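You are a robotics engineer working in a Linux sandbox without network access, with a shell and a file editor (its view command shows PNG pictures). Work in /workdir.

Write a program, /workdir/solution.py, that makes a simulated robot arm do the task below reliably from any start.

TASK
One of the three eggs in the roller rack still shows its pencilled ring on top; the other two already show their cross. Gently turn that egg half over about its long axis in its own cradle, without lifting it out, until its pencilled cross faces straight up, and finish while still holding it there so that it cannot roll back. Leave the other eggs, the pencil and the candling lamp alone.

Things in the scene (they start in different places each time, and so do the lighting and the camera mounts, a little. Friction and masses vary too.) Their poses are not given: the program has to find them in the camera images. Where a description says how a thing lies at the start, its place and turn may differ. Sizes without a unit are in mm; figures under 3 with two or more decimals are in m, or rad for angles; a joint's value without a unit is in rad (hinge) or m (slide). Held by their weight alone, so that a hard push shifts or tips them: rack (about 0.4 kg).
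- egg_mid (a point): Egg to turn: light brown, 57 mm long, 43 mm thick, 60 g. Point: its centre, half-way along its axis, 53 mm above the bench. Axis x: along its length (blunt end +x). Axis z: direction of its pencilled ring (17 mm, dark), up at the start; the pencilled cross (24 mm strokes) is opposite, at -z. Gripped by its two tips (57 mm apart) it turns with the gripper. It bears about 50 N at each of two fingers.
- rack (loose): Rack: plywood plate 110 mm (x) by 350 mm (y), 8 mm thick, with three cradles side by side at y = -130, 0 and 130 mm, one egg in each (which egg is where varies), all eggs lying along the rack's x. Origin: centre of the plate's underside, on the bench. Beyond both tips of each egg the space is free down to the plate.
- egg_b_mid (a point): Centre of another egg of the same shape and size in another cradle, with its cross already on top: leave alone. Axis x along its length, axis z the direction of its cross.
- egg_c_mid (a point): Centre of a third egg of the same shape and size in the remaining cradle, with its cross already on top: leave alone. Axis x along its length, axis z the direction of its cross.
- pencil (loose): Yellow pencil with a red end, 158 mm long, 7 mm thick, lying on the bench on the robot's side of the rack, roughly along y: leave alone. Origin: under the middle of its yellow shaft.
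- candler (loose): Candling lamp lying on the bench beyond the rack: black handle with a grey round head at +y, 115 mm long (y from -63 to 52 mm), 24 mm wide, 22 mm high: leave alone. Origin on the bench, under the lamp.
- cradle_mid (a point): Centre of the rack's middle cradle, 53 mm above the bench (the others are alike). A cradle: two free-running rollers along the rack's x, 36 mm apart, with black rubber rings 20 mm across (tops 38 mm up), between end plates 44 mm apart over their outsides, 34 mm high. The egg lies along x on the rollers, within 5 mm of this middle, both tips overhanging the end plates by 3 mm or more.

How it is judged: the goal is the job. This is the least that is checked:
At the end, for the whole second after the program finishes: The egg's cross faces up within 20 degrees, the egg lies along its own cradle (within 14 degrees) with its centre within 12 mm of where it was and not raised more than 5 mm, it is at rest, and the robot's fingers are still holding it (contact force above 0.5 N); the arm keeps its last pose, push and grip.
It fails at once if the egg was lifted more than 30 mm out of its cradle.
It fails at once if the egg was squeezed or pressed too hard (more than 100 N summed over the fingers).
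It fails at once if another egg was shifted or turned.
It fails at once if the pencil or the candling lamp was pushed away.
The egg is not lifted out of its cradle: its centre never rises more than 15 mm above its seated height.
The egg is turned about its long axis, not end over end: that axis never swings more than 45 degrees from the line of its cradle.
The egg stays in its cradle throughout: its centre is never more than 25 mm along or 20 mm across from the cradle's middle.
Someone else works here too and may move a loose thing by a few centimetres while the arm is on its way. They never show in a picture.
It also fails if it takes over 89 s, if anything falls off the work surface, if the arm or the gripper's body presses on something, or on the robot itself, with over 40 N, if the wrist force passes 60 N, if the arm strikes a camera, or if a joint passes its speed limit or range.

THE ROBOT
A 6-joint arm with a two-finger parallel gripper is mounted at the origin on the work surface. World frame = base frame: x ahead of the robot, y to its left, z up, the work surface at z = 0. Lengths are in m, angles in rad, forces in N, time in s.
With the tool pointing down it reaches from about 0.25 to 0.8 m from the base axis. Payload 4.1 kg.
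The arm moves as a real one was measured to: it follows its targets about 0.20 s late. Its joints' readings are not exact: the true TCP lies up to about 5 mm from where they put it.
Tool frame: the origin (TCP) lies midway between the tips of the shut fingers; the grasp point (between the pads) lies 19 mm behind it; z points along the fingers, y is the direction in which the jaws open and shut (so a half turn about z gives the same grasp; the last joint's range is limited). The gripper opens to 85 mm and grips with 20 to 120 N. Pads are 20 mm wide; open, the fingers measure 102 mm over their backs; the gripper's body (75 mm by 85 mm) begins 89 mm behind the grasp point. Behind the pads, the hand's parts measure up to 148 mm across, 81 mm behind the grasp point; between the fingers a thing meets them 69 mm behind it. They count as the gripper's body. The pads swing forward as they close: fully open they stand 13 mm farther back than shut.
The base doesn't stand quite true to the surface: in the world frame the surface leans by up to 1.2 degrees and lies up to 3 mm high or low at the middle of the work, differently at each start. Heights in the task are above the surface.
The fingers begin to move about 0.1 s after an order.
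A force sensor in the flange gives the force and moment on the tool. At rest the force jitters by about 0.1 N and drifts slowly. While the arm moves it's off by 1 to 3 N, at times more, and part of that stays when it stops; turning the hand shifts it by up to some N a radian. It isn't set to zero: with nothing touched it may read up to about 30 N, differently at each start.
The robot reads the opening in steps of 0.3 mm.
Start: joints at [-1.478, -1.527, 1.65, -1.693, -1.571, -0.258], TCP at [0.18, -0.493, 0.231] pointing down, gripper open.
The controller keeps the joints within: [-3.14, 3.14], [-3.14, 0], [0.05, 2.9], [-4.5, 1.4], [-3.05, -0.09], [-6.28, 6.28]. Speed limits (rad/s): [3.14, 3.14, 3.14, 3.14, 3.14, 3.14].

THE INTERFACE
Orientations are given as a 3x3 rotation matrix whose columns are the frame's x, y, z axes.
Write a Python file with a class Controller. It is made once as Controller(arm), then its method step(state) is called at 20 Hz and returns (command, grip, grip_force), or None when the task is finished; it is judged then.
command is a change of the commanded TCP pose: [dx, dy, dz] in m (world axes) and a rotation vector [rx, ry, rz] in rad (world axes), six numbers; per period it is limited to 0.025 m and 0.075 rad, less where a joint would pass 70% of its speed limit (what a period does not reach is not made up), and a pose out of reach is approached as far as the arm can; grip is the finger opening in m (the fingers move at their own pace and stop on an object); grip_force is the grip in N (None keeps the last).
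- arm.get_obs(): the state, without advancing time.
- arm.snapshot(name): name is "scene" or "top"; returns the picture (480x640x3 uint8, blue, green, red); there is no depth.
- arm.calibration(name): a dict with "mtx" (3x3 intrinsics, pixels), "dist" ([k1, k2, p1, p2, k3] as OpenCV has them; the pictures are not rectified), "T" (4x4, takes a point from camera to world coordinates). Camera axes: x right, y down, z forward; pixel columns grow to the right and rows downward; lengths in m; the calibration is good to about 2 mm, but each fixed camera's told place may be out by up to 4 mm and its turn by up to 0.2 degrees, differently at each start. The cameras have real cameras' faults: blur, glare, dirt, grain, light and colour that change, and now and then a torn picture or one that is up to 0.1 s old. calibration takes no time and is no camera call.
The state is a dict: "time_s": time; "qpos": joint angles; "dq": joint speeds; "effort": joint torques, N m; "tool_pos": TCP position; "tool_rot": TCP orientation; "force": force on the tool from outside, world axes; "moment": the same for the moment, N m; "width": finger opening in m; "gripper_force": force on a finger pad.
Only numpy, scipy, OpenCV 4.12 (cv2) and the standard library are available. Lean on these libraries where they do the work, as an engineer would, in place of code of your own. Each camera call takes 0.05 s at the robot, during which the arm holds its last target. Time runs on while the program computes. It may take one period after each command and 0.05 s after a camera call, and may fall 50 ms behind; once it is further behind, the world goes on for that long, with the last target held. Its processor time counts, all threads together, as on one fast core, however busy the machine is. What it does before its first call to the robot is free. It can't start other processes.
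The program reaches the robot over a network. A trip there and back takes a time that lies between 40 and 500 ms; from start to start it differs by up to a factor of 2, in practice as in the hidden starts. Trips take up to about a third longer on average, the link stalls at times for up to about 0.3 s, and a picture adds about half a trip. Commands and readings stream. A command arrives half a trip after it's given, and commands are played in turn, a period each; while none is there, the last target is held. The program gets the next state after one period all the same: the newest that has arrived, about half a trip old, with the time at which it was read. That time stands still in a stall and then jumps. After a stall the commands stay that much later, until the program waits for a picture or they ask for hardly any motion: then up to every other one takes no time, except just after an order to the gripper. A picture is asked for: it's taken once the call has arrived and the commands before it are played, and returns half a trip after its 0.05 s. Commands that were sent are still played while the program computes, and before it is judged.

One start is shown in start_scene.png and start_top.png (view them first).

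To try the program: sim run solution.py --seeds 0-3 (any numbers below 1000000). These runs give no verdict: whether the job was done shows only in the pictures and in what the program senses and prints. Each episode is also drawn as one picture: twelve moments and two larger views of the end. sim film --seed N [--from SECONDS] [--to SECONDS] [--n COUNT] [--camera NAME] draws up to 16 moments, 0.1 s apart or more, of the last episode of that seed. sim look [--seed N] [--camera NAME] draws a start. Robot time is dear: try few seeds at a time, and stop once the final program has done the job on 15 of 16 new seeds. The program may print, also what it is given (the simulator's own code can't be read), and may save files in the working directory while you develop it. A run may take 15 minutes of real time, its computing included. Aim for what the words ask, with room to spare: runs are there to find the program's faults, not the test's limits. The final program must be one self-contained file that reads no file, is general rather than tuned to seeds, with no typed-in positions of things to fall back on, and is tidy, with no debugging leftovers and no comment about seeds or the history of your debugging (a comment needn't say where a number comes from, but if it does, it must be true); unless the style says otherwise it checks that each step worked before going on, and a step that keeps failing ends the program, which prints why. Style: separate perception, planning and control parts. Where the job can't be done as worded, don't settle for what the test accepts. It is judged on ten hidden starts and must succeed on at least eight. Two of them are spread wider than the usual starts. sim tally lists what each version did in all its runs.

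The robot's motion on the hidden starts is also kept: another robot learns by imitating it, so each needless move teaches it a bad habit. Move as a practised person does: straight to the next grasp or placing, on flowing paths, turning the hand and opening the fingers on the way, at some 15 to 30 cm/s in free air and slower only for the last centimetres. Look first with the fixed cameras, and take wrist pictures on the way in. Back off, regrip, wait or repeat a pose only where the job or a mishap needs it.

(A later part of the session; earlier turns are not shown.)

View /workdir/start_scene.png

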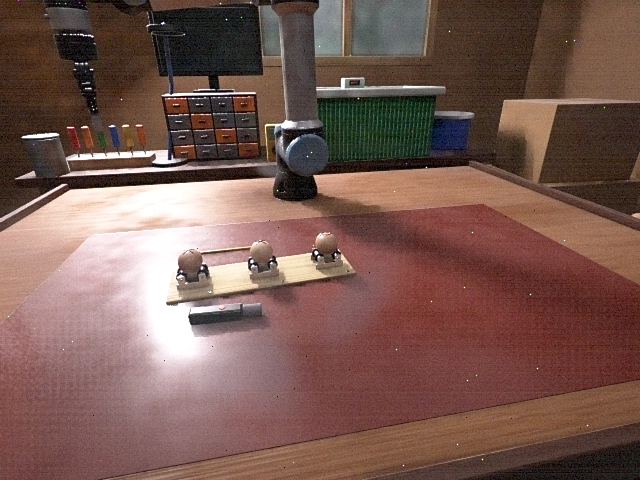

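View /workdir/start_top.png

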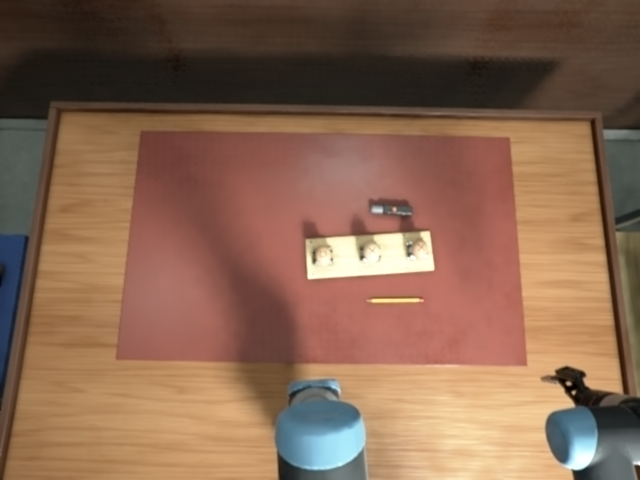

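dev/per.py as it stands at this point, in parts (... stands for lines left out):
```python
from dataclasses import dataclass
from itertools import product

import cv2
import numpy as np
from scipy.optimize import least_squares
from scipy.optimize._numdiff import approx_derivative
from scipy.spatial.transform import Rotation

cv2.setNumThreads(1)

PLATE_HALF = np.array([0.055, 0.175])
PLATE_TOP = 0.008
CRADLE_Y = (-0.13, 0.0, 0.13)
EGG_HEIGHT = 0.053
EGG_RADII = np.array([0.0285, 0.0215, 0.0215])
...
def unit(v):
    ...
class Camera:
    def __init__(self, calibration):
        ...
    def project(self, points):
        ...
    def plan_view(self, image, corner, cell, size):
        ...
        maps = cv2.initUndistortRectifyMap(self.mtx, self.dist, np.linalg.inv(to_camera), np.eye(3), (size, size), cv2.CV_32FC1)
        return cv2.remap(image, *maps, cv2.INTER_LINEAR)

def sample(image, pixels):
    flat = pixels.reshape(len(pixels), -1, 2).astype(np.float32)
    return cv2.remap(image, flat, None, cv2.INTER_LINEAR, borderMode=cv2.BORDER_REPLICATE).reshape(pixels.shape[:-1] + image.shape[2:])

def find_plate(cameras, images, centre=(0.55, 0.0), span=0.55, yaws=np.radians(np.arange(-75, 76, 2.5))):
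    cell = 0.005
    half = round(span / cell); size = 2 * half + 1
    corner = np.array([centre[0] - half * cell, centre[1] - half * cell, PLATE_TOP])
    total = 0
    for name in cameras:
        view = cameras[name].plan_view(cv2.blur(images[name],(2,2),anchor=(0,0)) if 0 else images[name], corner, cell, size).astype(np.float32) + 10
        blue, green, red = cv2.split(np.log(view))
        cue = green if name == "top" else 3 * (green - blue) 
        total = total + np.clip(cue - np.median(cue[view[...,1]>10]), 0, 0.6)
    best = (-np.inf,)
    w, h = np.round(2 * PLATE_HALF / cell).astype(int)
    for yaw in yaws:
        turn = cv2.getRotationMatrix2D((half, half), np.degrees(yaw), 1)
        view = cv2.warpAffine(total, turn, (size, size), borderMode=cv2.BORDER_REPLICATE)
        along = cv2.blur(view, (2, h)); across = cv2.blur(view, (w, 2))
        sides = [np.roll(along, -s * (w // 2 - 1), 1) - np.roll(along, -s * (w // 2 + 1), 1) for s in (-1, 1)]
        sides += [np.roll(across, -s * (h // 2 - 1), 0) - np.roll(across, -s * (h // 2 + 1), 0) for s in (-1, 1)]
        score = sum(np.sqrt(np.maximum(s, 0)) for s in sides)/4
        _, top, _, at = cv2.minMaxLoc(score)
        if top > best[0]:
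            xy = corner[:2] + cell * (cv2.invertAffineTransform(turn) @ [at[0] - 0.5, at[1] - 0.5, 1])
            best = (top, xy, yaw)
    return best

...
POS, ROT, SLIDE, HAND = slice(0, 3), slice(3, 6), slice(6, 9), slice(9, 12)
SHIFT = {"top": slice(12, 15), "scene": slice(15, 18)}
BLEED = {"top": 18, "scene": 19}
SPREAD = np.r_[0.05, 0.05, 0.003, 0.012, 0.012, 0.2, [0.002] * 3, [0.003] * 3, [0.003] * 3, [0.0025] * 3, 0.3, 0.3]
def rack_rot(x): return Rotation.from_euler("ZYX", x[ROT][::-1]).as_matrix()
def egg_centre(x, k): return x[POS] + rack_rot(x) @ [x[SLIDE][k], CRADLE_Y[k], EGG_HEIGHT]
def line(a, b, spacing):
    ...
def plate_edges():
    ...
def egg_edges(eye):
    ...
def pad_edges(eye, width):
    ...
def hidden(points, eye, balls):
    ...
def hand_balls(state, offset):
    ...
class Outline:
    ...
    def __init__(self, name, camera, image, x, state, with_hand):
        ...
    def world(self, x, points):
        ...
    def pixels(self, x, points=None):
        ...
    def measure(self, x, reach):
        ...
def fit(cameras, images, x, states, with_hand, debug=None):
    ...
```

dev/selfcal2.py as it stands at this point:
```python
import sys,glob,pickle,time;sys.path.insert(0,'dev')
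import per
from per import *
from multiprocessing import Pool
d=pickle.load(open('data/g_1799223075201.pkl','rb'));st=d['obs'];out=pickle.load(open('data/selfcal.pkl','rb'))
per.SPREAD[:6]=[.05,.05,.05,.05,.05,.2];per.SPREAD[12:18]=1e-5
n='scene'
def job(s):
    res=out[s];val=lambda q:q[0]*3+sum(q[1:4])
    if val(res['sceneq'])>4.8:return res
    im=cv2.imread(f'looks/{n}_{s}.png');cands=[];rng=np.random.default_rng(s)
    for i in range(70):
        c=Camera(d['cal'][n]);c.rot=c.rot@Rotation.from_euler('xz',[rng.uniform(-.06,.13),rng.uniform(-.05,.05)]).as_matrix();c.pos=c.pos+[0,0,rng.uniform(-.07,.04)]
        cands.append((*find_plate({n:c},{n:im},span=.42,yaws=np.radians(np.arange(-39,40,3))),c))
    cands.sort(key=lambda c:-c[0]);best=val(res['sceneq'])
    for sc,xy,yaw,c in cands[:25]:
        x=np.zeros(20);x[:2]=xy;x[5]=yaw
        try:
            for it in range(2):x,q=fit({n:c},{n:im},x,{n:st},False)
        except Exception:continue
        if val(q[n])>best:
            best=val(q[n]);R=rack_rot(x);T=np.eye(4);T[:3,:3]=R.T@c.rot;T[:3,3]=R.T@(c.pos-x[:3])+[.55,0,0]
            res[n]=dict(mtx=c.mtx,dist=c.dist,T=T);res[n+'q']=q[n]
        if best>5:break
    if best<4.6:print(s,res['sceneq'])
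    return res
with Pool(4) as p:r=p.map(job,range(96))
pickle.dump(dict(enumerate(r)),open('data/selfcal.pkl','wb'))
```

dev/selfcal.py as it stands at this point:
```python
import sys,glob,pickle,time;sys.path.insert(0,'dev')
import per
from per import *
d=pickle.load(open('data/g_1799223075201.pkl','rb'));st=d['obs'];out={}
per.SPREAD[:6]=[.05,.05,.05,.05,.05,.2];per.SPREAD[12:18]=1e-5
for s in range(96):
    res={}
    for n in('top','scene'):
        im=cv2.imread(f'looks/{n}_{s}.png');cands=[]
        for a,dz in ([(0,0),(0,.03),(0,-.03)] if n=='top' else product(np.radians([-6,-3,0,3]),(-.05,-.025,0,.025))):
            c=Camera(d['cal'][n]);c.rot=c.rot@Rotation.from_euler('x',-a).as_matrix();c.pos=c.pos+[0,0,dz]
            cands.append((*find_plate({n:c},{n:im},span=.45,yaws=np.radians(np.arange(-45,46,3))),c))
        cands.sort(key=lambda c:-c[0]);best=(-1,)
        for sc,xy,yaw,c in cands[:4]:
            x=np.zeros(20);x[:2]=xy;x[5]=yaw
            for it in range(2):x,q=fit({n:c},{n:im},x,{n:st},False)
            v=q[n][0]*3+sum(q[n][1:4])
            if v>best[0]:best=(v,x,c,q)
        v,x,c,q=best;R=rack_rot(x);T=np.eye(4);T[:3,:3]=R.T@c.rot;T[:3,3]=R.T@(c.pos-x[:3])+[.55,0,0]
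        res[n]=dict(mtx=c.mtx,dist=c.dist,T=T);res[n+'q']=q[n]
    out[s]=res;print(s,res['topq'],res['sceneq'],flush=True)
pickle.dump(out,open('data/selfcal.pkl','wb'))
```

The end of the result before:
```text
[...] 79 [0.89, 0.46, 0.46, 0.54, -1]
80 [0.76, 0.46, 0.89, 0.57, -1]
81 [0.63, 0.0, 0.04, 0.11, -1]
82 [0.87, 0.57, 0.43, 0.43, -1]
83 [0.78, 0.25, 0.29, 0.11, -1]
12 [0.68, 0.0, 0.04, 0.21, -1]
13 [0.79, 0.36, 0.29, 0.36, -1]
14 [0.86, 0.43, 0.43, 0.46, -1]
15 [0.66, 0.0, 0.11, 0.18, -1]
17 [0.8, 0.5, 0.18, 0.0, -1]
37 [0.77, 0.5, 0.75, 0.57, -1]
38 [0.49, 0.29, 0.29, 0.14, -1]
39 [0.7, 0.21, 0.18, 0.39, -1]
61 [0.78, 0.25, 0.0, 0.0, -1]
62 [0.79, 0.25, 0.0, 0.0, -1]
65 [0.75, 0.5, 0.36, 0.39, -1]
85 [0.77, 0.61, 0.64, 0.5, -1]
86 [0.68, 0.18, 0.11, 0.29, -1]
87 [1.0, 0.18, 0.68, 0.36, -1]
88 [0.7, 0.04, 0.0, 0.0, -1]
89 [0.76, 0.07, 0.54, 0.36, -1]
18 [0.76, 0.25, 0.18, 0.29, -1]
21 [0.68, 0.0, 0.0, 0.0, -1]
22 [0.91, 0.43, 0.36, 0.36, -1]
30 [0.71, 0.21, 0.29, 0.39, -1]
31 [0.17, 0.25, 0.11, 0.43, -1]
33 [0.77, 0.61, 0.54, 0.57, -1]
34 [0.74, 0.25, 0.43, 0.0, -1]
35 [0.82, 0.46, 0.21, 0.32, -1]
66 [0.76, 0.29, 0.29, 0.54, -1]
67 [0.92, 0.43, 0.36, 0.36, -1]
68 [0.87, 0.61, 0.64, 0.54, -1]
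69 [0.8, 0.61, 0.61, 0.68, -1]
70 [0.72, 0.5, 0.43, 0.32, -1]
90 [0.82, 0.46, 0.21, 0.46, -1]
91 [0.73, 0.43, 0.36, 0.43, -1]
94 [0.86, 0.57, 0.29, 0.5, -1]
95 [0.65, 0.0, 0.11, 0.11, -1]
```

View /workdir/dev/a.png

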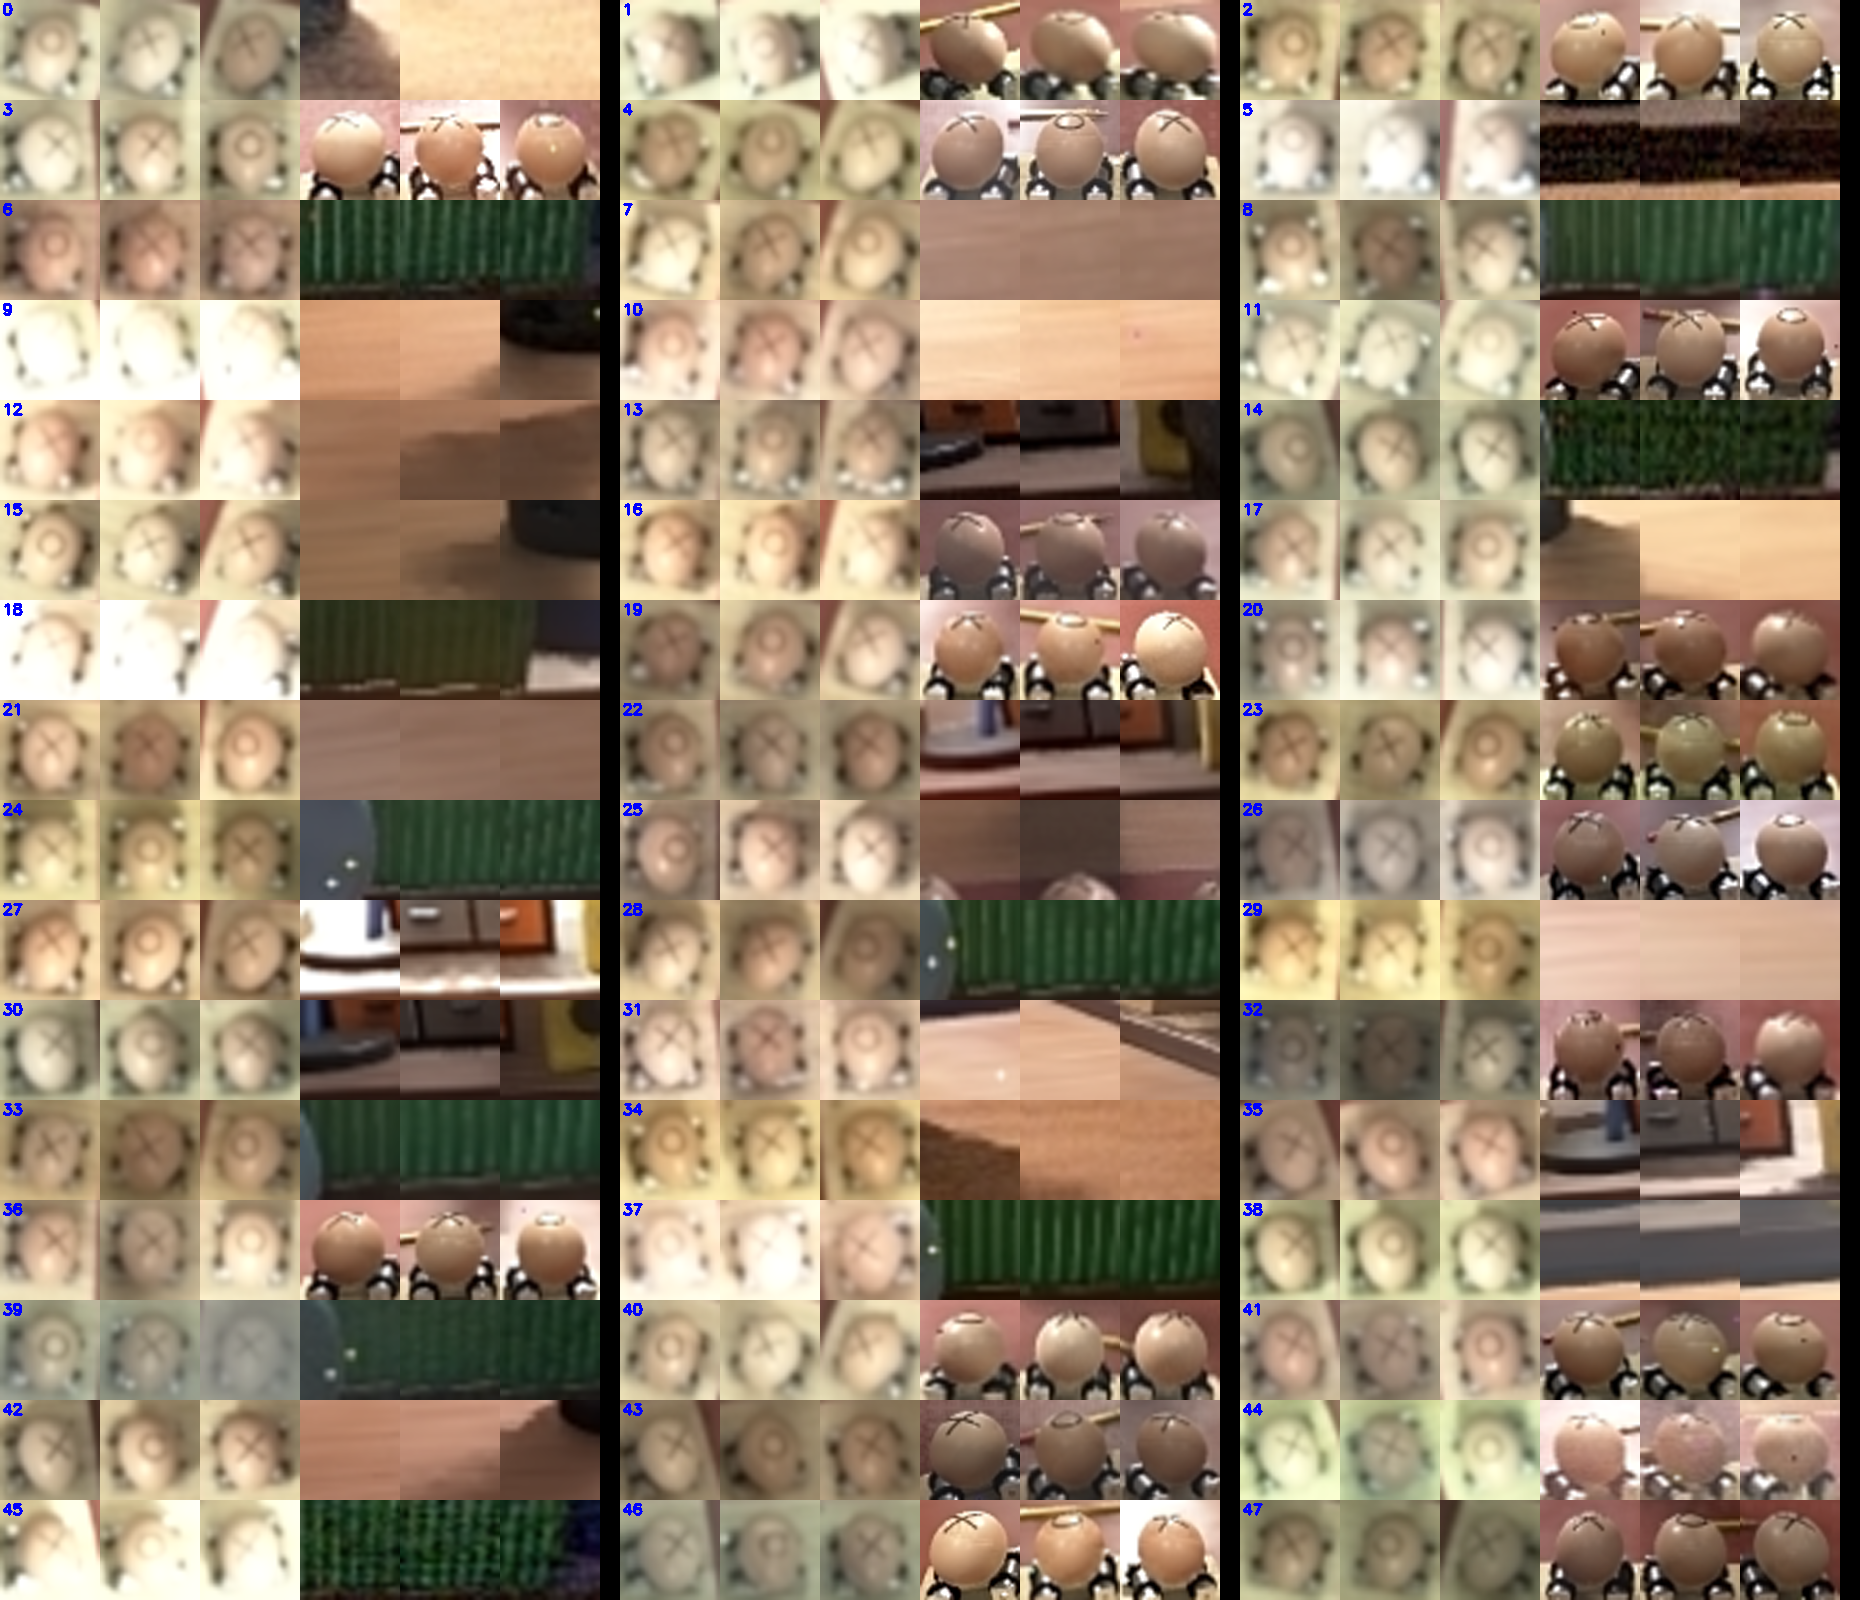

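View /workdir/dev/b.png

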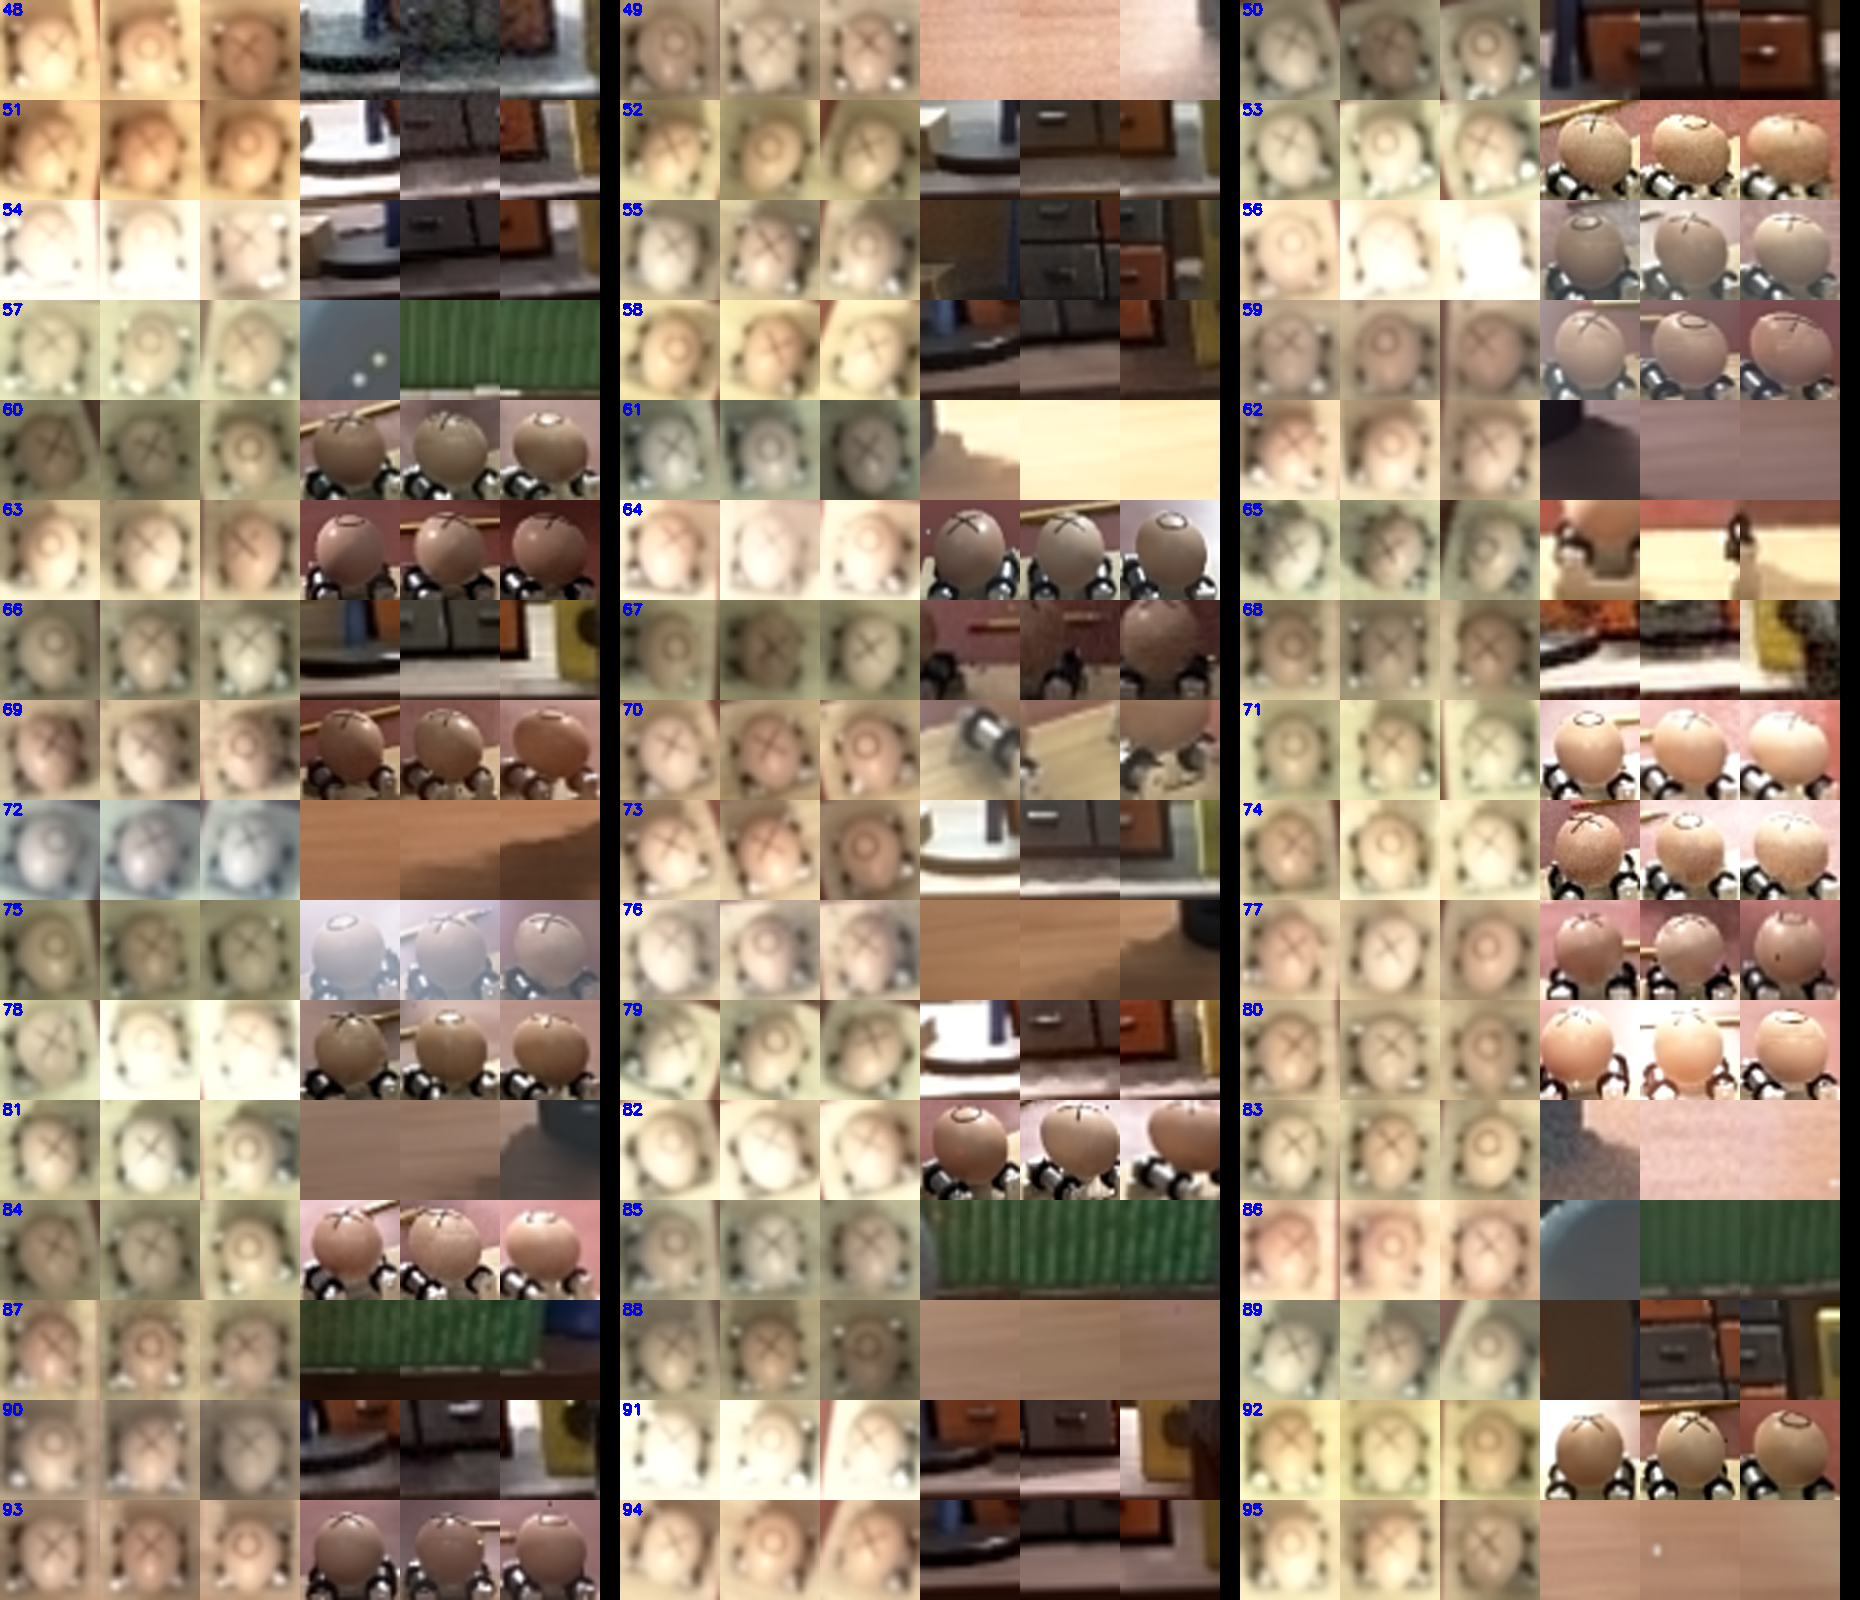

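```bash
cd /workdir; python3 - <<'E'
s=open('dev/per.py').read()
s=s.replace("centre=(0.55, 0.0), span=0.55,","centre=(0.55, 0.0), span=0.4,")
s=s.replace("half = round(span / cell); size = 2 * half + 1","half = round((span + 0.19) / cell); size = 2 * half + 1\n    zone = cv2.circle(np.zeros((size, size), np.uint8), (half, half), round(span / cell), 1, -1)")
s=s.replace("cv2.minMaxLoc(score)","cv2.minMaxLoc(score, zone)")
s+='''

def mark_points(kind):
    if kind == "ring":
        a = np.linspace(0, 2 * np.pi, 28, endpoint=False)
        flat = RING_R * np.c_[np.cos(a), np.sin(a)]
    else:
        t = np.linspace(-CROSS_H, CROSS_H, 14) / np.sqrt(2)
        flat = np.r_[np.c_[t, t], np.c_[t, -t]]
    return np.c_[flat, np.sqrt(1 - ((flat / EGG_RADII[:2]) ** 2).sum(1)) * EGG_RADII[2] + 0.0003]
RING_R=0.008;CROSS_H=0.0115
SIG={'top':0.9,'scene':0.6};HP={'top':1.6,'scene':1.2};SHRINK=0.93
def mark_scores(name, camera, image, centre, R, kind, rolls, slides):
    eye = (camera.pos - centre) @ R
    rim = camera.project(egg_edges(eye)[0] * SHRINK @ R.T + centre)
    lo = np.floor(rim.min(0)).astype(int) - 3; w, h = np.ceil(rim.max(0)).astype(int) + 4 - lo
    patch = image[lo[1]:lo[1] + h, lo[0]:lo[0] + w].astype(np.float32)
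    grey = np.log(patch.mean(2) + 10)
    mask = cv2.fillConvexPoly(np.zeros((h, w), np.uint8), np.round((rim - lo) * 16).astype(np.int32), 1, shift=4).astype(np.float32)
    def detail(a):
        s = (0, HP[name], HP[name])[-a.ndim:]
        return (a - gaussian_filter(a * mask, s) / np.maximum(gaussian_filter(mask, s[-2:]), 1e-3)) * mask
    pts = np.einsum("rij,pj->rpi", Rotation.from_euler("x", rolls[:, None]).as_matrix(), mark_points(kind))
    seen = (unit(pts / EGG_RADII**2) @ unit(eye) > 0.0)
    px = camera.project((pts[:, None] + np.outer(slides, [1, 0, 0])[:, None]) @ R.T + centre) - lo
    gx = np.exp(-0.5 * ((np.arange(w) - px[..., :1]) / SIG[name]) ** 2) * seen[:, None, :, None]
    gy = np.exp(-0.5 * ((np.arange(h) - px[..., 1:]) / SIG[name]) ** 2)
    tpl = (gy.swapaxes(-1, -2) @ gx).reshape(-1, h, w)
    tpl = detail(np.tanh(tpl / np.percentile(tpl.max((1,2)),50)*1.0))
    top = camera.project(centre + R @ [0, 0, EGG_RADII[2]]) - lo
    near = gaussian_filter(np.minimum(gy.swapaxes(-1, -2) @ gx, 1).max((0, 1)), 1.0) * mask
    d = -detail(grey)
    d = np.clip(d, -CLIP*np.sqrt((near*d*d).sum()/near.sum()), None)
    num = (tpl * d * near).sum((1, 2)); den = np.sqrt((tpl**2 * near).sum((1, 2)) * ((d**2 + 0.004**2) * near).sum()) + 1e-9
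    return (num / den).reshape(len(rolls), len(slides))
CLIP=1.5
'''
s=s.replace("import numpy as np","import numpy as np\nfrom scipy.ndimage import gaussian_filter")
open('dev/per.py','w').write(s)
for f in('dev/selfcal.py','dev/selfcal2.py'):
    s=open(f).read().replace('span=.45','span=.3').replace('span=.42','span=.27').replace("if val(q[n])>best:","if val(q[n])>best and abs(x[2])<.12:");open(f,'w').write(s)
E
export OMP_NUM_THREADS=1 OPENBLAS_NUM_THREADS=1; python3 dev/selfcal.py >/dev/null; python3 dev/selfcal2.py | tee dev/bad.txt
cat > dev/e2.py <<'E'
import sys,glob,pickle,time;sys.path.insert(0,'dev')
import per
from per import *
np.set_printoptions(precision=2,suppress=True,linewidth=200)
sc=pickle.load(open('data/selfcal.pkl','rb'));x=np.zeros(20);x[0]=.55
lab=[0,1,0,2,1,0,0,2,0,0,0,2,1,1,0,0,1,2,2,1,0,2,0,2,1,0,2,1,2,2,1,2,0,2,0,1,2,0,1,0,0,2,1,1,2,1,1,1,
 1,0,2,2,1,1,1,2,0,1,0,1,2,1,1,0,2,2,0,0,0,2,2,0,0,2,1,0,1,2,1,1,2,2,0,2,2,0,1,1,2,2,0,1,2,2,1,0]
ims={(n,s):cv2.imread(f'looks/{n}_{s}.png') for n in('top','scene') for s in range(96)}
rolls=np.radians(np.arange(-18,19,3));slides=np.arange(-.004,.0041,.001)
def run(n):
    out=np.zeros((96,3,2,len(rolls),len(slides)))
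    for s in range(96):
        c=Camera(sc[s][n])
        for k in range(3):
            for j,kind in enumerate(('ring','cross')):out[s,k,j]=mark_scores(n,c,ims[n,s],egg_centre(x,k),np.eye(3),kind,rolls,slides)
    return out
def margin(o):
    m=o.max((3,4));e=m[...,0]-m[...,1];return np.array([e[s,lab[s]]-np.delete(e[s],lab[s]).max() for s in range(96)]),e
ok=np.array([sc[s]['sceneq'][0]*3+sum(sc[s]['sceneq'][1:4])>4.4 for s in range(96)])
if __name__=='__main__':
    t=time.time();T=run('top');S=run('scene');print(time.time()-t)
    mt,et=margin(T);ms,es=margin(S)
    for s in range(96):
        i=np.unravel_index(T[s,lab[s],0].argmax(),T.shape[3:]);j=np.unravel_index(S[s,lab[s],0].argmax(),T.shape[3:])
        print(s,lab[s],ok[s],'%.2f %.2f'%(mt[s],ms[s]),et[s],es[s],'%.2f %.2f'%(T[s,lab[s],0].max(),S[s,lab[s],0].max()),np.degrees(rolls[[i[0],j[0]]]),slides[[i[1],j[1]]]*1e3)
E
python3 dev/e2.py
```

```text
16.697432279586792
0 0 True 0.87 1.02 [ 0.51 -0.52 -0.36] [ 0.47 -0.64 -0.55] 0.63 0.73 [0. 0.] [ 1. -1.]
1 1 True 0.61 0.77 [-0.36  0.33 -0.28] [-0.43  0.52 -0.26] 0.48 0.69 [0. 3.] [ 0. -3.]
2 0 True 0.95 0.77 [ 0.5  -0.53 -0.45] [ 0.36 -0.4  -0.53] 0.69 0.54 [-6.  0.] [ 0. -1.]
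3 2 True 1.05 0.87 [-0.43 -0.51  0.62] [-0.43 -0.58  0.44] 0.76 0.69 [-3.  0.] [-1. -1.]
4 1 True 0.98 1.08 [-0.55  0.54 -0.44] [-0.44  0.63 -0.63] 0.64 0.80 [0. 0.] [ 0. -1.]
5 0 True 0.49 0.79 [ 0.28 -0.21 -0.33] [ 0.38 -0.42 -0.45] 0.37 0.65 [12.  0.] [ 3. -2.]
6 0 True 1.01 1.19 [ 0.53 -0.57 -0.48] [ 0.56 -0.63 -0.66] 0.70 0.74 [0. 0.] [-1. -1.]
7 2 True 0.86 0.90 [-0.45 -0.5   0.41] [-0.44 -0.58  0.46] 0.63 0.72 [3. 0.] [ 1. -2.]
8 0 True 0.95 0.78 [ 0.46 -0.53 -0.49] [ 0.39 -0.44 -0.39] 0.56 0.70 [0. 0.] [-1. -1.]
9 0 True -0.08 -0.92 [-0.01  0.01  0.07] [-0.54  0.38 -0.42] 0.04 0.17 [-6. 15.] [0. 0.]
10 0 True 0.96 0.82 [ 0.49 -0.6  -0.47] [ 0.28 -0.54 -0.56] 0.62 0.67 [0. 0.] [0. 0.]
11 2 True 0.85 0.92 [-0.44 -0.44  0.41] [-0.42 -0.62  0.5 ] 0.49 0.72 [0. 0.] [ 1. -1.]
12 1 True 0.79 1.06 [-0.44  0.38 -0.41] [-0.58  0.57 -0.49] 0.47 0.75 [0. 0.] [ 1. -2.]
13 1 True 0.69 1.15 [-0.46  0.42 -0.28] [-0.67  0.51 -0.65] 0.60 0.70 [6. 0.] [3. 0.]
14 0 True 0.76 0.63 [ 0.44 -0.33 -0.44] [ 0.38 -0.56 -0.26] 0.65 0.68 [3. 0.] [-3. -2.]
15 0 True 0.95 0.83 [ 0.53 -0.44 -0.42] [ 0.39 -0.44 -0.46] 0.64 0.73 [3. 0.] [ 2. -2.]
16 1 True 0.76 0.81 [-0.37  0.42 -0.33] [-0.48  0.33 -0.57] 0.48 0.73 [15.  0.] [ 3. -2.]
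17 2 True 0.84 0.97 [-0.39 -0.56  0.45] [-0.55 -0.55  0.42] 0.65 0.70 [-6.  0.] [-1.  0.]
18 2 True 0.29 0.73 [-0.27 -0.11  0.17] [-0.48 -0.3   0.43] 0.31 0.69 [6. 0.] [ 0. -2.]
19 1 True 0.59 1.05 [-0.5   0.4  -0.19] [-0.53  0.52 -0.58] 0.59 0.73 [9. 0.] [ 2. -2.]
20 0 True 0.84 0.71 [ 0.48 -0.45 -0.36] [ 0.35 -0.36 -0.47] 0.74 0.72 [3. 0.] [-1. -4.]
21 2 True 0.98 1.23 [-0.59 -0.55  0.42] [-0.68 -0.63  0.59] 0.63 0.77 [0. 0.] [-1. -3.]
22 0 True 1.10 1.01 [ 0.58 -0.61 -0.52] [ 0.5  -0.63 -0.51] 0.73 0.77 [0. 0.] [ 0. -2.]
23 2 True 0.98 0.85 [-0.61 -0.48  0.49] [-0.4  -0.37  0.48] 0.67 0.73 [3. 0.] [ 1. -2.]
24 1 True 1.07 0.56 [-0.51  0.56 -0.54] [-0.23  0.33 -0.54] 0.69 0.68 [-3.  0.] [-2. -3.]
25 0 True 0.86 0.71 [ 0.43 -0.43 -0.45] [ 0.29 -0.41 -0.49] 0.69 0.66 [0. 0.] [-2. -1.]
26 2 True 0.98 1.06 [-0.54 -0.54  0.44] [-0.63 -0.54  0.52] 0.56 0.76 [0. 0.] [-1. -1.]
27 1 True 0.92 0.97 [-0.51  0.48 -0.44] [-0.55  0.42 -0.58] 0.55 0.67 [3. 0.] [ 0. -2.]
28 2 True 0.96 0.92 [-0.54 -0.49  0.47] [-0.39 -0.41  0.53] 0.69 0.78 [ 3. -3.] [-2. -3.]
29 2 True 0.85 0.41 [-0.42 -0.54  0.43] [-0.28 -0.37  0.12] 0.73 0.57 [0. 0.] [-1. -4.]
30 1 True 0.79 0.81 [-0.42  0.37 -0.52] [-0.64  0.46 -0.35] 0.51 0.74 [0. 0.] [-1. -2.]
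31 2 True 0.66 0.98 [-0.31 -0.41  0.35] [-0.55 -0.56  0.43] 0.61 0.63 [0. 0.] [ 4. -2.]
32 0 True 1.16 0.55 [ 0.64 -0.56 -0.52] [ 0.23 -0.32 -0.38] 0.74 0.59 [3. 0.] [-2. -4.]
33 2 True 0.99 0.86 [-0.59 -0.5   0.49] [-0.4  -0.32  0.54] 0.68 0.78 [3. 0.] [ 0. -3.]
34 0 True 0.91 1.00 [ 0.56 -0.46 -0.35] [ 0.58 -0.64 -0.42] 0.69 0.75 [3. 0.] [ 1. -1.]
35 1 True 0.85 0.69 [-0.4   0.45 -0.52] [-0.64  0.42 -0.27] 0.64 0.73 [0. 0.] [-1. -1.]
36 2 True 0.59 0.63 [-0.4  -0.32  0.27] [-0.22 -0.37  0.4 ] 0.49 0.68 [3. 0.] [ 4. -2.]
37 0 True 0.74 0.83 [ 0.41 -0.33 -0.42] [ 0.45 -0.39 -0.41] 0.59 0.76 [ 0. -3.] [ 2. -2.]
38 1 True 0.69 0.90 [-0.32  0.36 -0.44] [-0.65  0.37 -0.54] 0.54 0.68 [0. 0.] [ 0. -2.]
39 0 True 1.12 0.91 [ 0.58 -0.62 -0.53] [ 0.43 -0.48 -0.59] 0.72 0.72 [0. 0.] [-1. -3.]
40 0 True 0.83 0.82 [ 0.48 -0.41 -0.35] [ 0.45 -0.36 -0.48] 0.66 0.72 [0. 0.] [-1. -4.]
41 2 True 1.09 1.05 [-0.48 -0.58  0.61] [-0.59 -0.53  0.51] 0.70 0.76 [3. 0.] [ 0. -2.]
42 1 True 0.94 0.64 [-0.51  0.43 -0.55] [-0.47  0.31 -0.32] 0.64 0.70 [0. 0.] [-1. -1.]
43 1 True 1.08 1.01 [-0.52  0.56 -0.62] [-0.71  0.41 -0.6 ] 0.79 0.72 [-3. -3.] [-2. -2.]
44 2 True 0.92 0.24 [-0.38 -0.57  0.54] [-0.47 -0.1   0.14] 0.68 0.57 [3. 0.] [-1. -3.]
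45 1 True 0.62 0.72 [-0.26  0.36 -0.28] [-0.43  0.29 -0.53] 0.51 0.68 [-6. -3.] [ 0. -2.]
46 1 True 0.92 1.07 [-0.5   0.43 -0.65] [-0.57  0.56 -0.51] 0.71 0.73 [0. 0.] [-3. -3.]
47 1 True 0.72 1.03 [-0.5   0.39 -0.33] [-0.49  0.55 -0.59] 0.64 0.76 [6. 0.] [-1. -2.]
48 1 True 0.92 0.36 [-0.42  0.49 -0.44] [-0.2   0.16 -0.25] 0.62 0.60 [-6.  0.] [-1. -2.]
49 0 True 1.00 1.03 [ 0.5  -0.51 -0.5 ] [ 0.59 -0.52 -0.43] 0.60 0.75 [0. 3.] [ 0. -1.]
50 2 True 1.03 0.96 [-0.5  -0.46  0.56] [-0.68 -0.31  0.65] 0.64 0.80 [0. 0.] [ 0. -1.]
51 2 True 0.72 1.11 [-0.39 -0.49  0.33] [-0.61 -0.56  0.54] 0.51 0.76 [-3.  0.] [ 0. -1.]
52 1 True 0.92 0.74 [-0.56  0.5  -0.42] [-0.35  0.39 -0.47] 0.65 0.64 [3. 0.] [-1. -2.]
53 1 True 1.00 0.72 [-0.48  0.52 -0.53] [-0.3   0.45 -0.27] 0.66 0.63 [0. 0.] [2. 1.]
54 1 True 0.10 0.87 [-0.08  0.02 -0.31] [-0.4   0.49 -0.38] 0.16 0.67 [-3.  0.] [4. 0.]
55 2 True 0.95 0.65 [-0.46 -0.53  0.49] [-0.48 -0.32  0.32] 0.62 0.66 [0. 0.] [0. 1.]
56 0 True 0.51 0.98 [ 0.48 -0.12 -0.03] [ 0.62 -0.36 -0.51] 0.60 0.79 [-3.  0.] [ 0. -1.]
57 1 True 0.92 -0.38 [-0.5   0.47 -0.45] [ 0.13 -0.25  0.02] 0.64 0.27 [  3. -18.] [1. 4.]
58 0 True 0.80 0.96 [ 0.34 -0.48 -0.46] [ 0.55 -0.41 -0.5 ] 0.56 0.78 [9. 0.] [-1. -1.]
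59 1 True 1.05 1.11 [-0.59  0.59 -0.45] [-0.64  0.66 -0.46] 0.78 0.80 [0. 0.] [ 0. -1.]
60 2 True 0.97 1.11 [-0.47 -0.55  0.5 ] [-0.53 -0.48  0.64] 0.69 0.75 [0. 3.] [-2. -1.]
61 1 True 1.05 0.21 [-0.55  0.55 -0.5 ] [-0.12  0.09 -0.32] 0.69 0.48 [-3.  3.] [-1. -1.]
62 1 True 0.86 0.80 [-0.56  0.39 -0.47] [-0.37  0.43 -0.57] 0.50 0.67 [3. 0.] [ 1. -2.]
63 0 True 0.90 0.96 [ 0.45 -0.46 -0.46] [ 0.48 -0.49 -0.48] 0.59 0.70 [ 0. -3.] [ 0. -1.]
64 2 True 0.68 1.16 [-0.33 -0.39  0.35] [-0.61 -0.7   0.55] 0.46 0.74 [0. 0.] [ 1. -1.]
65 2 True 0.64 0.63 [-0.36 -0.39  0.28] [-0.17 -0.52  0.46] 0.62 0.76 [3. 0.] [-2. -3.]
66 0 True 0.98 1.03 [ 0.45 -0.53 -0.57] [ 0.47 -0.64 -0.56] 0.61 0.72 [0. 0.] [ 0. -1.]
67 0 True 1.02 0.61 [ 0.53 -0.52 -0.5 ] [ 0.39 -0.23 -0.36] 0.83 0.75 [-3.  0.] [ 0. -2.]
68 0 True 1.17 0.57 [ 0.59 -0.64 -0.58] [ 0.29 -0.33 -0.28] 0.76 0.67 [-3.  0.] [ 1. -3.]
69 2 True 0.77 0.49 [-0.42 -0.49  0.35] [-0.54 -0.29  0.2 ] 0.64 0.54 [0. 0.] [ 0. -2.]
70 2 True 1.14 1.11 [-0.53 -0.64  0.6 ] [-0.58 -0.52  0.59] 0.71 0.77 [0. 0.] [-1. -1.]
71 0 True 0.80 0.83 [ 0.52 -0.36 -0.28] [ 0.35 -0.48 -0.54] 0.63 0.61 [9. 0.] [-1. -3.]
72 0 True 1.01 1.28 [ 0.48 -0.53 -0.58] [ 0.64 -0.64 -0.69] 0.57 0.79 [0. 0.] [ 1. -1.]
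73 2 True 1.05 1.08 [-0.46 -0.49  0.59] [-0.6  -0.55  0.53] 0.76 0.74 [-3.  0.] [ 0. -1.]
74 1 True 0.85 0.73 [-0.47  0.4  -0.45] [-0.58  0.5  -0.23] 0.59 0.68 [0. 0.] [ 0. -2.]
75 0 True 0.98 1.05 [ 0.53 -0.45 -0.54] [ 0.49 -0.56 -0.57] 0.74 0.73 [-3.  0.] [-2. -2.]
76 1 True 0.92 0.84 [-0.49  0.43 -0.53] [-0.71  0.43 -0.4 ] 0.58 0.71 [0. 0.] [ 0. -1.]
77 2 True 1.00 0.92 [-0.57 -0.57  0.43] [-0.44 -0.4   0.52] 0.65 0.88 [ 0. -3.] [-1. -2.]
78 1 True 0.35 0.39 [-0.43  0.17 -0.18] [-0.24  0.21 -0.18] 0.30 0.62 [ 0. -3.] [ 4. -3.]
79 1 True 0.96 1.00 [-0.5   0.46 -0.5 ] [-0.56  0.44 -0.71] 0.62 0.67 [0. 0.] [2. 0.]
80 2 True 1.11 0.63 [-0.48 -0.56  0.63] [-0.35 -0.35  0.29] 0.70 0.57 [-3.  0.] [-2. -2.]
81 2 True 0.98 0.54 [-0.43 -0.5   0.55] [-0.41 -0.39  0.15] 0.70 0.57 [3. 0.] [-1. -1.]
82 0 True 0.52 0.87 [ 0.25 -0.27 -0.48] [ 0.53 -0.51 -0.34] 0.32 0.75 [3. 0.] [ 0. -3.]
83 2 True 1.11 1.08 [-0.58 -0.58  0.53] [-0.52 -0.56  0.56] 0.69 0.78 [0. 0.] [ 0. -3.]
84 2 True 0.99 0.08 [-0.47 -0.56  0.52] [-0.1  -0.04  0.04] 0.63 0.24 [ 0. 12.] [-1. -4.]
85 0 True 1.01 1.08 [ 0.57 -0.57 -0.44] [ 0.56 -0.52 -0.55] 0.78 0.78 [0. 0.] [ 1. -1.]
86 1 True 0.92 0.84 [-0.36  0.56 -0.51] [-0.39  0.47 -0.37] 0.72 0.74 [-3.  0.] [ 0. -2.]
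87 1 True 0.91 0.62 [-0.37  0.54 -0.52] [-0.25  0.37 -0.27] 0.69 0.68 [-3.  0.] [ 0. -2.]
88 2 True 1.10 0.78 [-0.5  -0.55  0.6 ] [-0.67 -0.37  0.41] 0.76 0.74 [0. 0.] [-2. -2.]
89 2 True 0.58 0.63 [-0.5  -0.26  0.31] [-0.42 -0.25  0.38] 0.72 0.64 [9. 0.] [ 0. -2.]
90 0 True 1.06 0.86 [ 0.56 -0.56 -0.5 ] [ 0.36 -0.51 -0.5 ] 0.65 0.63 [-3.  0.] [ 1. -1.]
91 1 True 0.31 0.70 [-0.12  0.19 -0.2 ] [-0.31  0.38 -0.48] 0.32 0.64 [9. 0.] [ 4. -2.]
92 2 True 0.98 0.98 [-0.45 -0.43  0.54] [-0.46 -0.59  0.53] 0.69 0.75 [3. 0.] [ 2. -2.]
93 2 True 1.16 0.86 [-0.6  -0.63  0.57] [-0.38 -0.4   0.48] 0.65 0.70 [0. 0.] [ 0. -1.]
94 1 True 0.62 0.84 [-0.28  0.34 -0.34] [-0.56  0.38 -0.45] 0.54 0.65 [6. 0.] [ 4. -2.]
95 0 True 0.77 1.00 [ 0.4  -0.37 -0.43] [ 0.51 -0.58 -0.49] 0.50 0.71 [0. 0.] [ 2. -1.]
```

```bash
cd /workdir; cat > dev/e3.py <<'E'
import sys,glob,pickle,time;sys.path.insert(0,'dev')
from per import *
np.set_printoptions(precision=2,suppress=True,linewidth=200)
d=pickle.load(open(sorted(glob.glob('data/t1_*'))[-1],'rb'));p=d['p'];Y=Rotation.from_euler('z',p[3]).as_matrix();c=Y@[0,-.13,.053]+p[:3]
for st,P,R,w in d['log'][::3]:
    if 9<st['time_s']<17:print('%.2f'%st['time_s'],(st['tool_pos']-st['tool_rot'][:,2]*.019-c)@Y*1e3,(P-R[:,2]*.019-c)@Y*1e3,np.degrees(Rotation.from_matrix(Y.T@st['tool_rot']@np.array([[0,-1,0],[-1,0,0],[0,0,-1]])).as_euler('xyz')),'%.1f'%np.degrees(np.arccos(-R[2,2])))
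# kinematics
a=[0,-.425,-.3922,0,0,0];dd=[.1625,0,0,.1333,.0997,.0996];al=[np.pi/2,0,0,np.pi/2,-np.pi/2,0]
def fk(q):
    T=np.diag([-1.,-1,1,1])
    for i in range(6):
        ct,s,ca,sa=np.cos(q[i]),np.sin(q[i]),np.cos(al[i]),np.sin(al[i]);T=T@np.array([[ct,-s*ca,s*sa,a[i]*ct],[s,ct*ca,-ct*sa,a[i]*s],[0,sa,ca,dd[i]],[0,0,0,1]])
    return T
for j in(0,100,200):
    st=d['log'][j][0];T=fk(st['qpos']);print((st['tool_pos']-T[:3,3])@T[:3,:3]*1e3,(T[:3,:3].T@st['tool_rot']).ravel())
# mean egg pictures
sc=pickle.load(open('data/selfcal.pkl','rb'));x=np.zeros(20);x[0]=.55;acc=np.zeros((3,200,200,3))
g=np.stack([*np.meshgrid(np.linspace(-.04,.04,200),np.linspace(-.04,.04,200)),np.zeros((200,200))],-1)
for s in range(96):
    c=Camera(sc[s]['top']);im=cv2.imread(f'looks/top_{s}.png')
    for k in range(3):acc[k]+=sample(im,c.project(g+egg_centre(x,k)))/96
o=cv2.resize(np.hstack(acc).astype(np.uint8),None,fx=3,fy=3)
for k in range(3):cv2.ellipse(o,(300+600*k,300),(int(28.5*7.5),int(21.5*7.5)),0,0,360,(0,255,0))
cv2.imwrite('dev/a.png',o)
P=np.array([[*(lambda T:T[:3,3])(sc[s]['top']['T']),np.degrees(np.arctan2(sc[s]['top']['T'][0,0],-sc[s]['top']['T'][1,0]))] for s in range(96)]);print(P.min(0),P.max(0))
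E
python3 dev/e3.py
```

View /workdir/dev/a.png

```text
9.12 [ 0.23 -0.12  0.22] [0.   0.   0.01] [44.99 -0.04 -0.01] 44.9
9.27 [ 0.21 -0.13  0.2 ] [0.   0.   0.23] [44.99 -0.03 -0.01] 43.4
9.42 [ 0.22 -0.18  0.21] [0.   0.   0.67] [44.91 -0.03 -0.01] 40.2
9.57 [ 0.17 -0.16  0.23] [0.   0.   1.28] [44.02 -0.02 -0.01] 35.6
9.72 [ 0.04 -0.01  0.42] [0.   0.   2.01] [42.21 -0.    0.01] 29.9
9.87 [-0.11  0.03  0.59] [0.   0.   2.75] [39.41  0.04  0.04] 23.3
10.02 [-0.34  0.18  0.89] [0.  0.  3.4] [34.97  0.09  0.09] 15.9
10.17 [-0.52  0.3   1.35] [0.   0.   3.84] [29.29  0.15  0.12] 8.1
10.31 [-0.67  0.32  1.7 ] [0. 0. 4.] [23.05  0.21  0.14] 0.0
10.47 [-0.75  0.22  2.06] [0.   0.   3.84] [15.34  0.26  0.13] 8.1
10.62 [-0.76  0.09  2.27] [0.  0.  3.4] [7.57 0.29 0.09] 15.9
10.77 [-0.77 -0.09  2.32] [-0.    0.    2.75] [-0.42  0.31  0.03] 23.3
10.92 [-0.75 -0.29  2.16] [ 0.   -0.    2.35] [-8.39  0.3  -0.02] 29.9
11.07 [-0.73 -0.39  1.89] [-0.    0.    2.35] [-16.12   0.28  -0.08] 35.6
11.22 [-0.71 -0.5   1.48] [0.   0.   2.35] [-23.38   0.25  -0.12] 40.2
11.37 [-0.68 -0.44  1.42] [0.   0.   2.35] [-29.93   0.2   -0.13] 43.4
11.52 [-0.56 -0.38  1.6 ] [0.   0.   2.35] [-35.54   0.15  -0.12] 44.9
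11.65 [-0.44 -0.24  1.79] [0.   0.   2.35] [-39.54   0.11  -0.09] 45.0
11.81 [-0.26 -0.09  2.  ] [0.   0.   2.35] [-42.87   0.06  -0.05] 45.0
11.95 [-0.15  0.04  2.07] [0.   0.   2.35] [-44.34   0.04  -0.01] 45.0
12.78 [-0.03 -0.01  2.28] [0.   0.   2.35] [-45.     0.01  -0.  ] 45.0
12.93 [-0.04 -0.01  2.28] [0.   0.   2.35] [-45.     0.01  -0.01] 45.0
13.07 [ 0.02 -0.02  2.38] [0.   0.   2.35] [-45.   0.  -0.] 45.0
13.21 [0.   0.02 2.36] [0.   0.   2.35] [-45.   0.  -0.] 45.0
13.38 [0.01 0.01 2.36] [0.   0.   2.35] [-45.   0.   0.] 45.0
14.20 [ 0.04 -0.01  2.4 ] [-0.  0.  0.] [-45.    -0.01  -0.  ] 44.2
14.36 [ 0.02 -0.03  2.34] [-0.  0.  0.] [-45.  -0.  -0.] 40.3
14.51 [-0.05  0.05  0.81] [0. 0. 0.] [-44.53   0.02   0.  ] 33.6
14.65 [-0.2   0.07 -0.08] [-0.  0.  0.] [-42.39   0.05  -0.02] 24.9
14.80 [-0.49 -0.16 -0.57] [0. 0. 0.] [-37.57   0.12  -0.09] 14.8
14.93 [-0.8  -0.45 -1.06] [0. 0. 0.] [-31.25   0.22  -0.17] 3.7
15.09 [-1.08 -0.7  -1.76] [0. 0. 0.] [-21.8    0.36  -0.2 ] 7.5
15.26 [-1.24 -0.63 -2.4 ] [ 0.  0. -0.] [-10.34   0.48  -0.14] 18.3
15.39 [-1.36 -0.34 -2.77] [0. 0. 0.] [-0.61  0.54 -0.02] 28.0
15.55 [-1.46  0.13 -2.86] [0. 0. 0.] [10.93  0.56  0.13] 36.1
15.70 [-1.53  0.53 -2.58] [ 0.  0. -0.] [21.26  0.5   0.25] 41.9
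15.86 [-1.37  0.65 -1.99] [0. 0. 0.] [30.81  0.39  0.29] 44.8
16.00 [-1.03  0.48 -1.28] [0. 0. 0.] [37.58  0.26  0.23] 45.0
16.16 [-0.53  0.11 -0.66] [0. 0. 0.] [42.49  0.13  0.11] 45.0
16.29 [-0.21 -0.06 -0.34] [0. 0. 0.] [44.23  0.06  0.03] 45.0
[ -0.65  -0.28 208.4 ] [ 0.  1.  0. -1.  0. -0. -0. -0.  1.]
[ -0.36   0.8  209.  ] [ 0.  1. -0. -1.  0. -0. -0.  0.  1.]
[  0.01   0.3  208.07] [ 0.  1. -0. -1.  0. -0. -0.  0.  1.]
[  0.18  -0.26   1.17 -20.53] [ 0.52  0.25  1.22 23.2 ]
```

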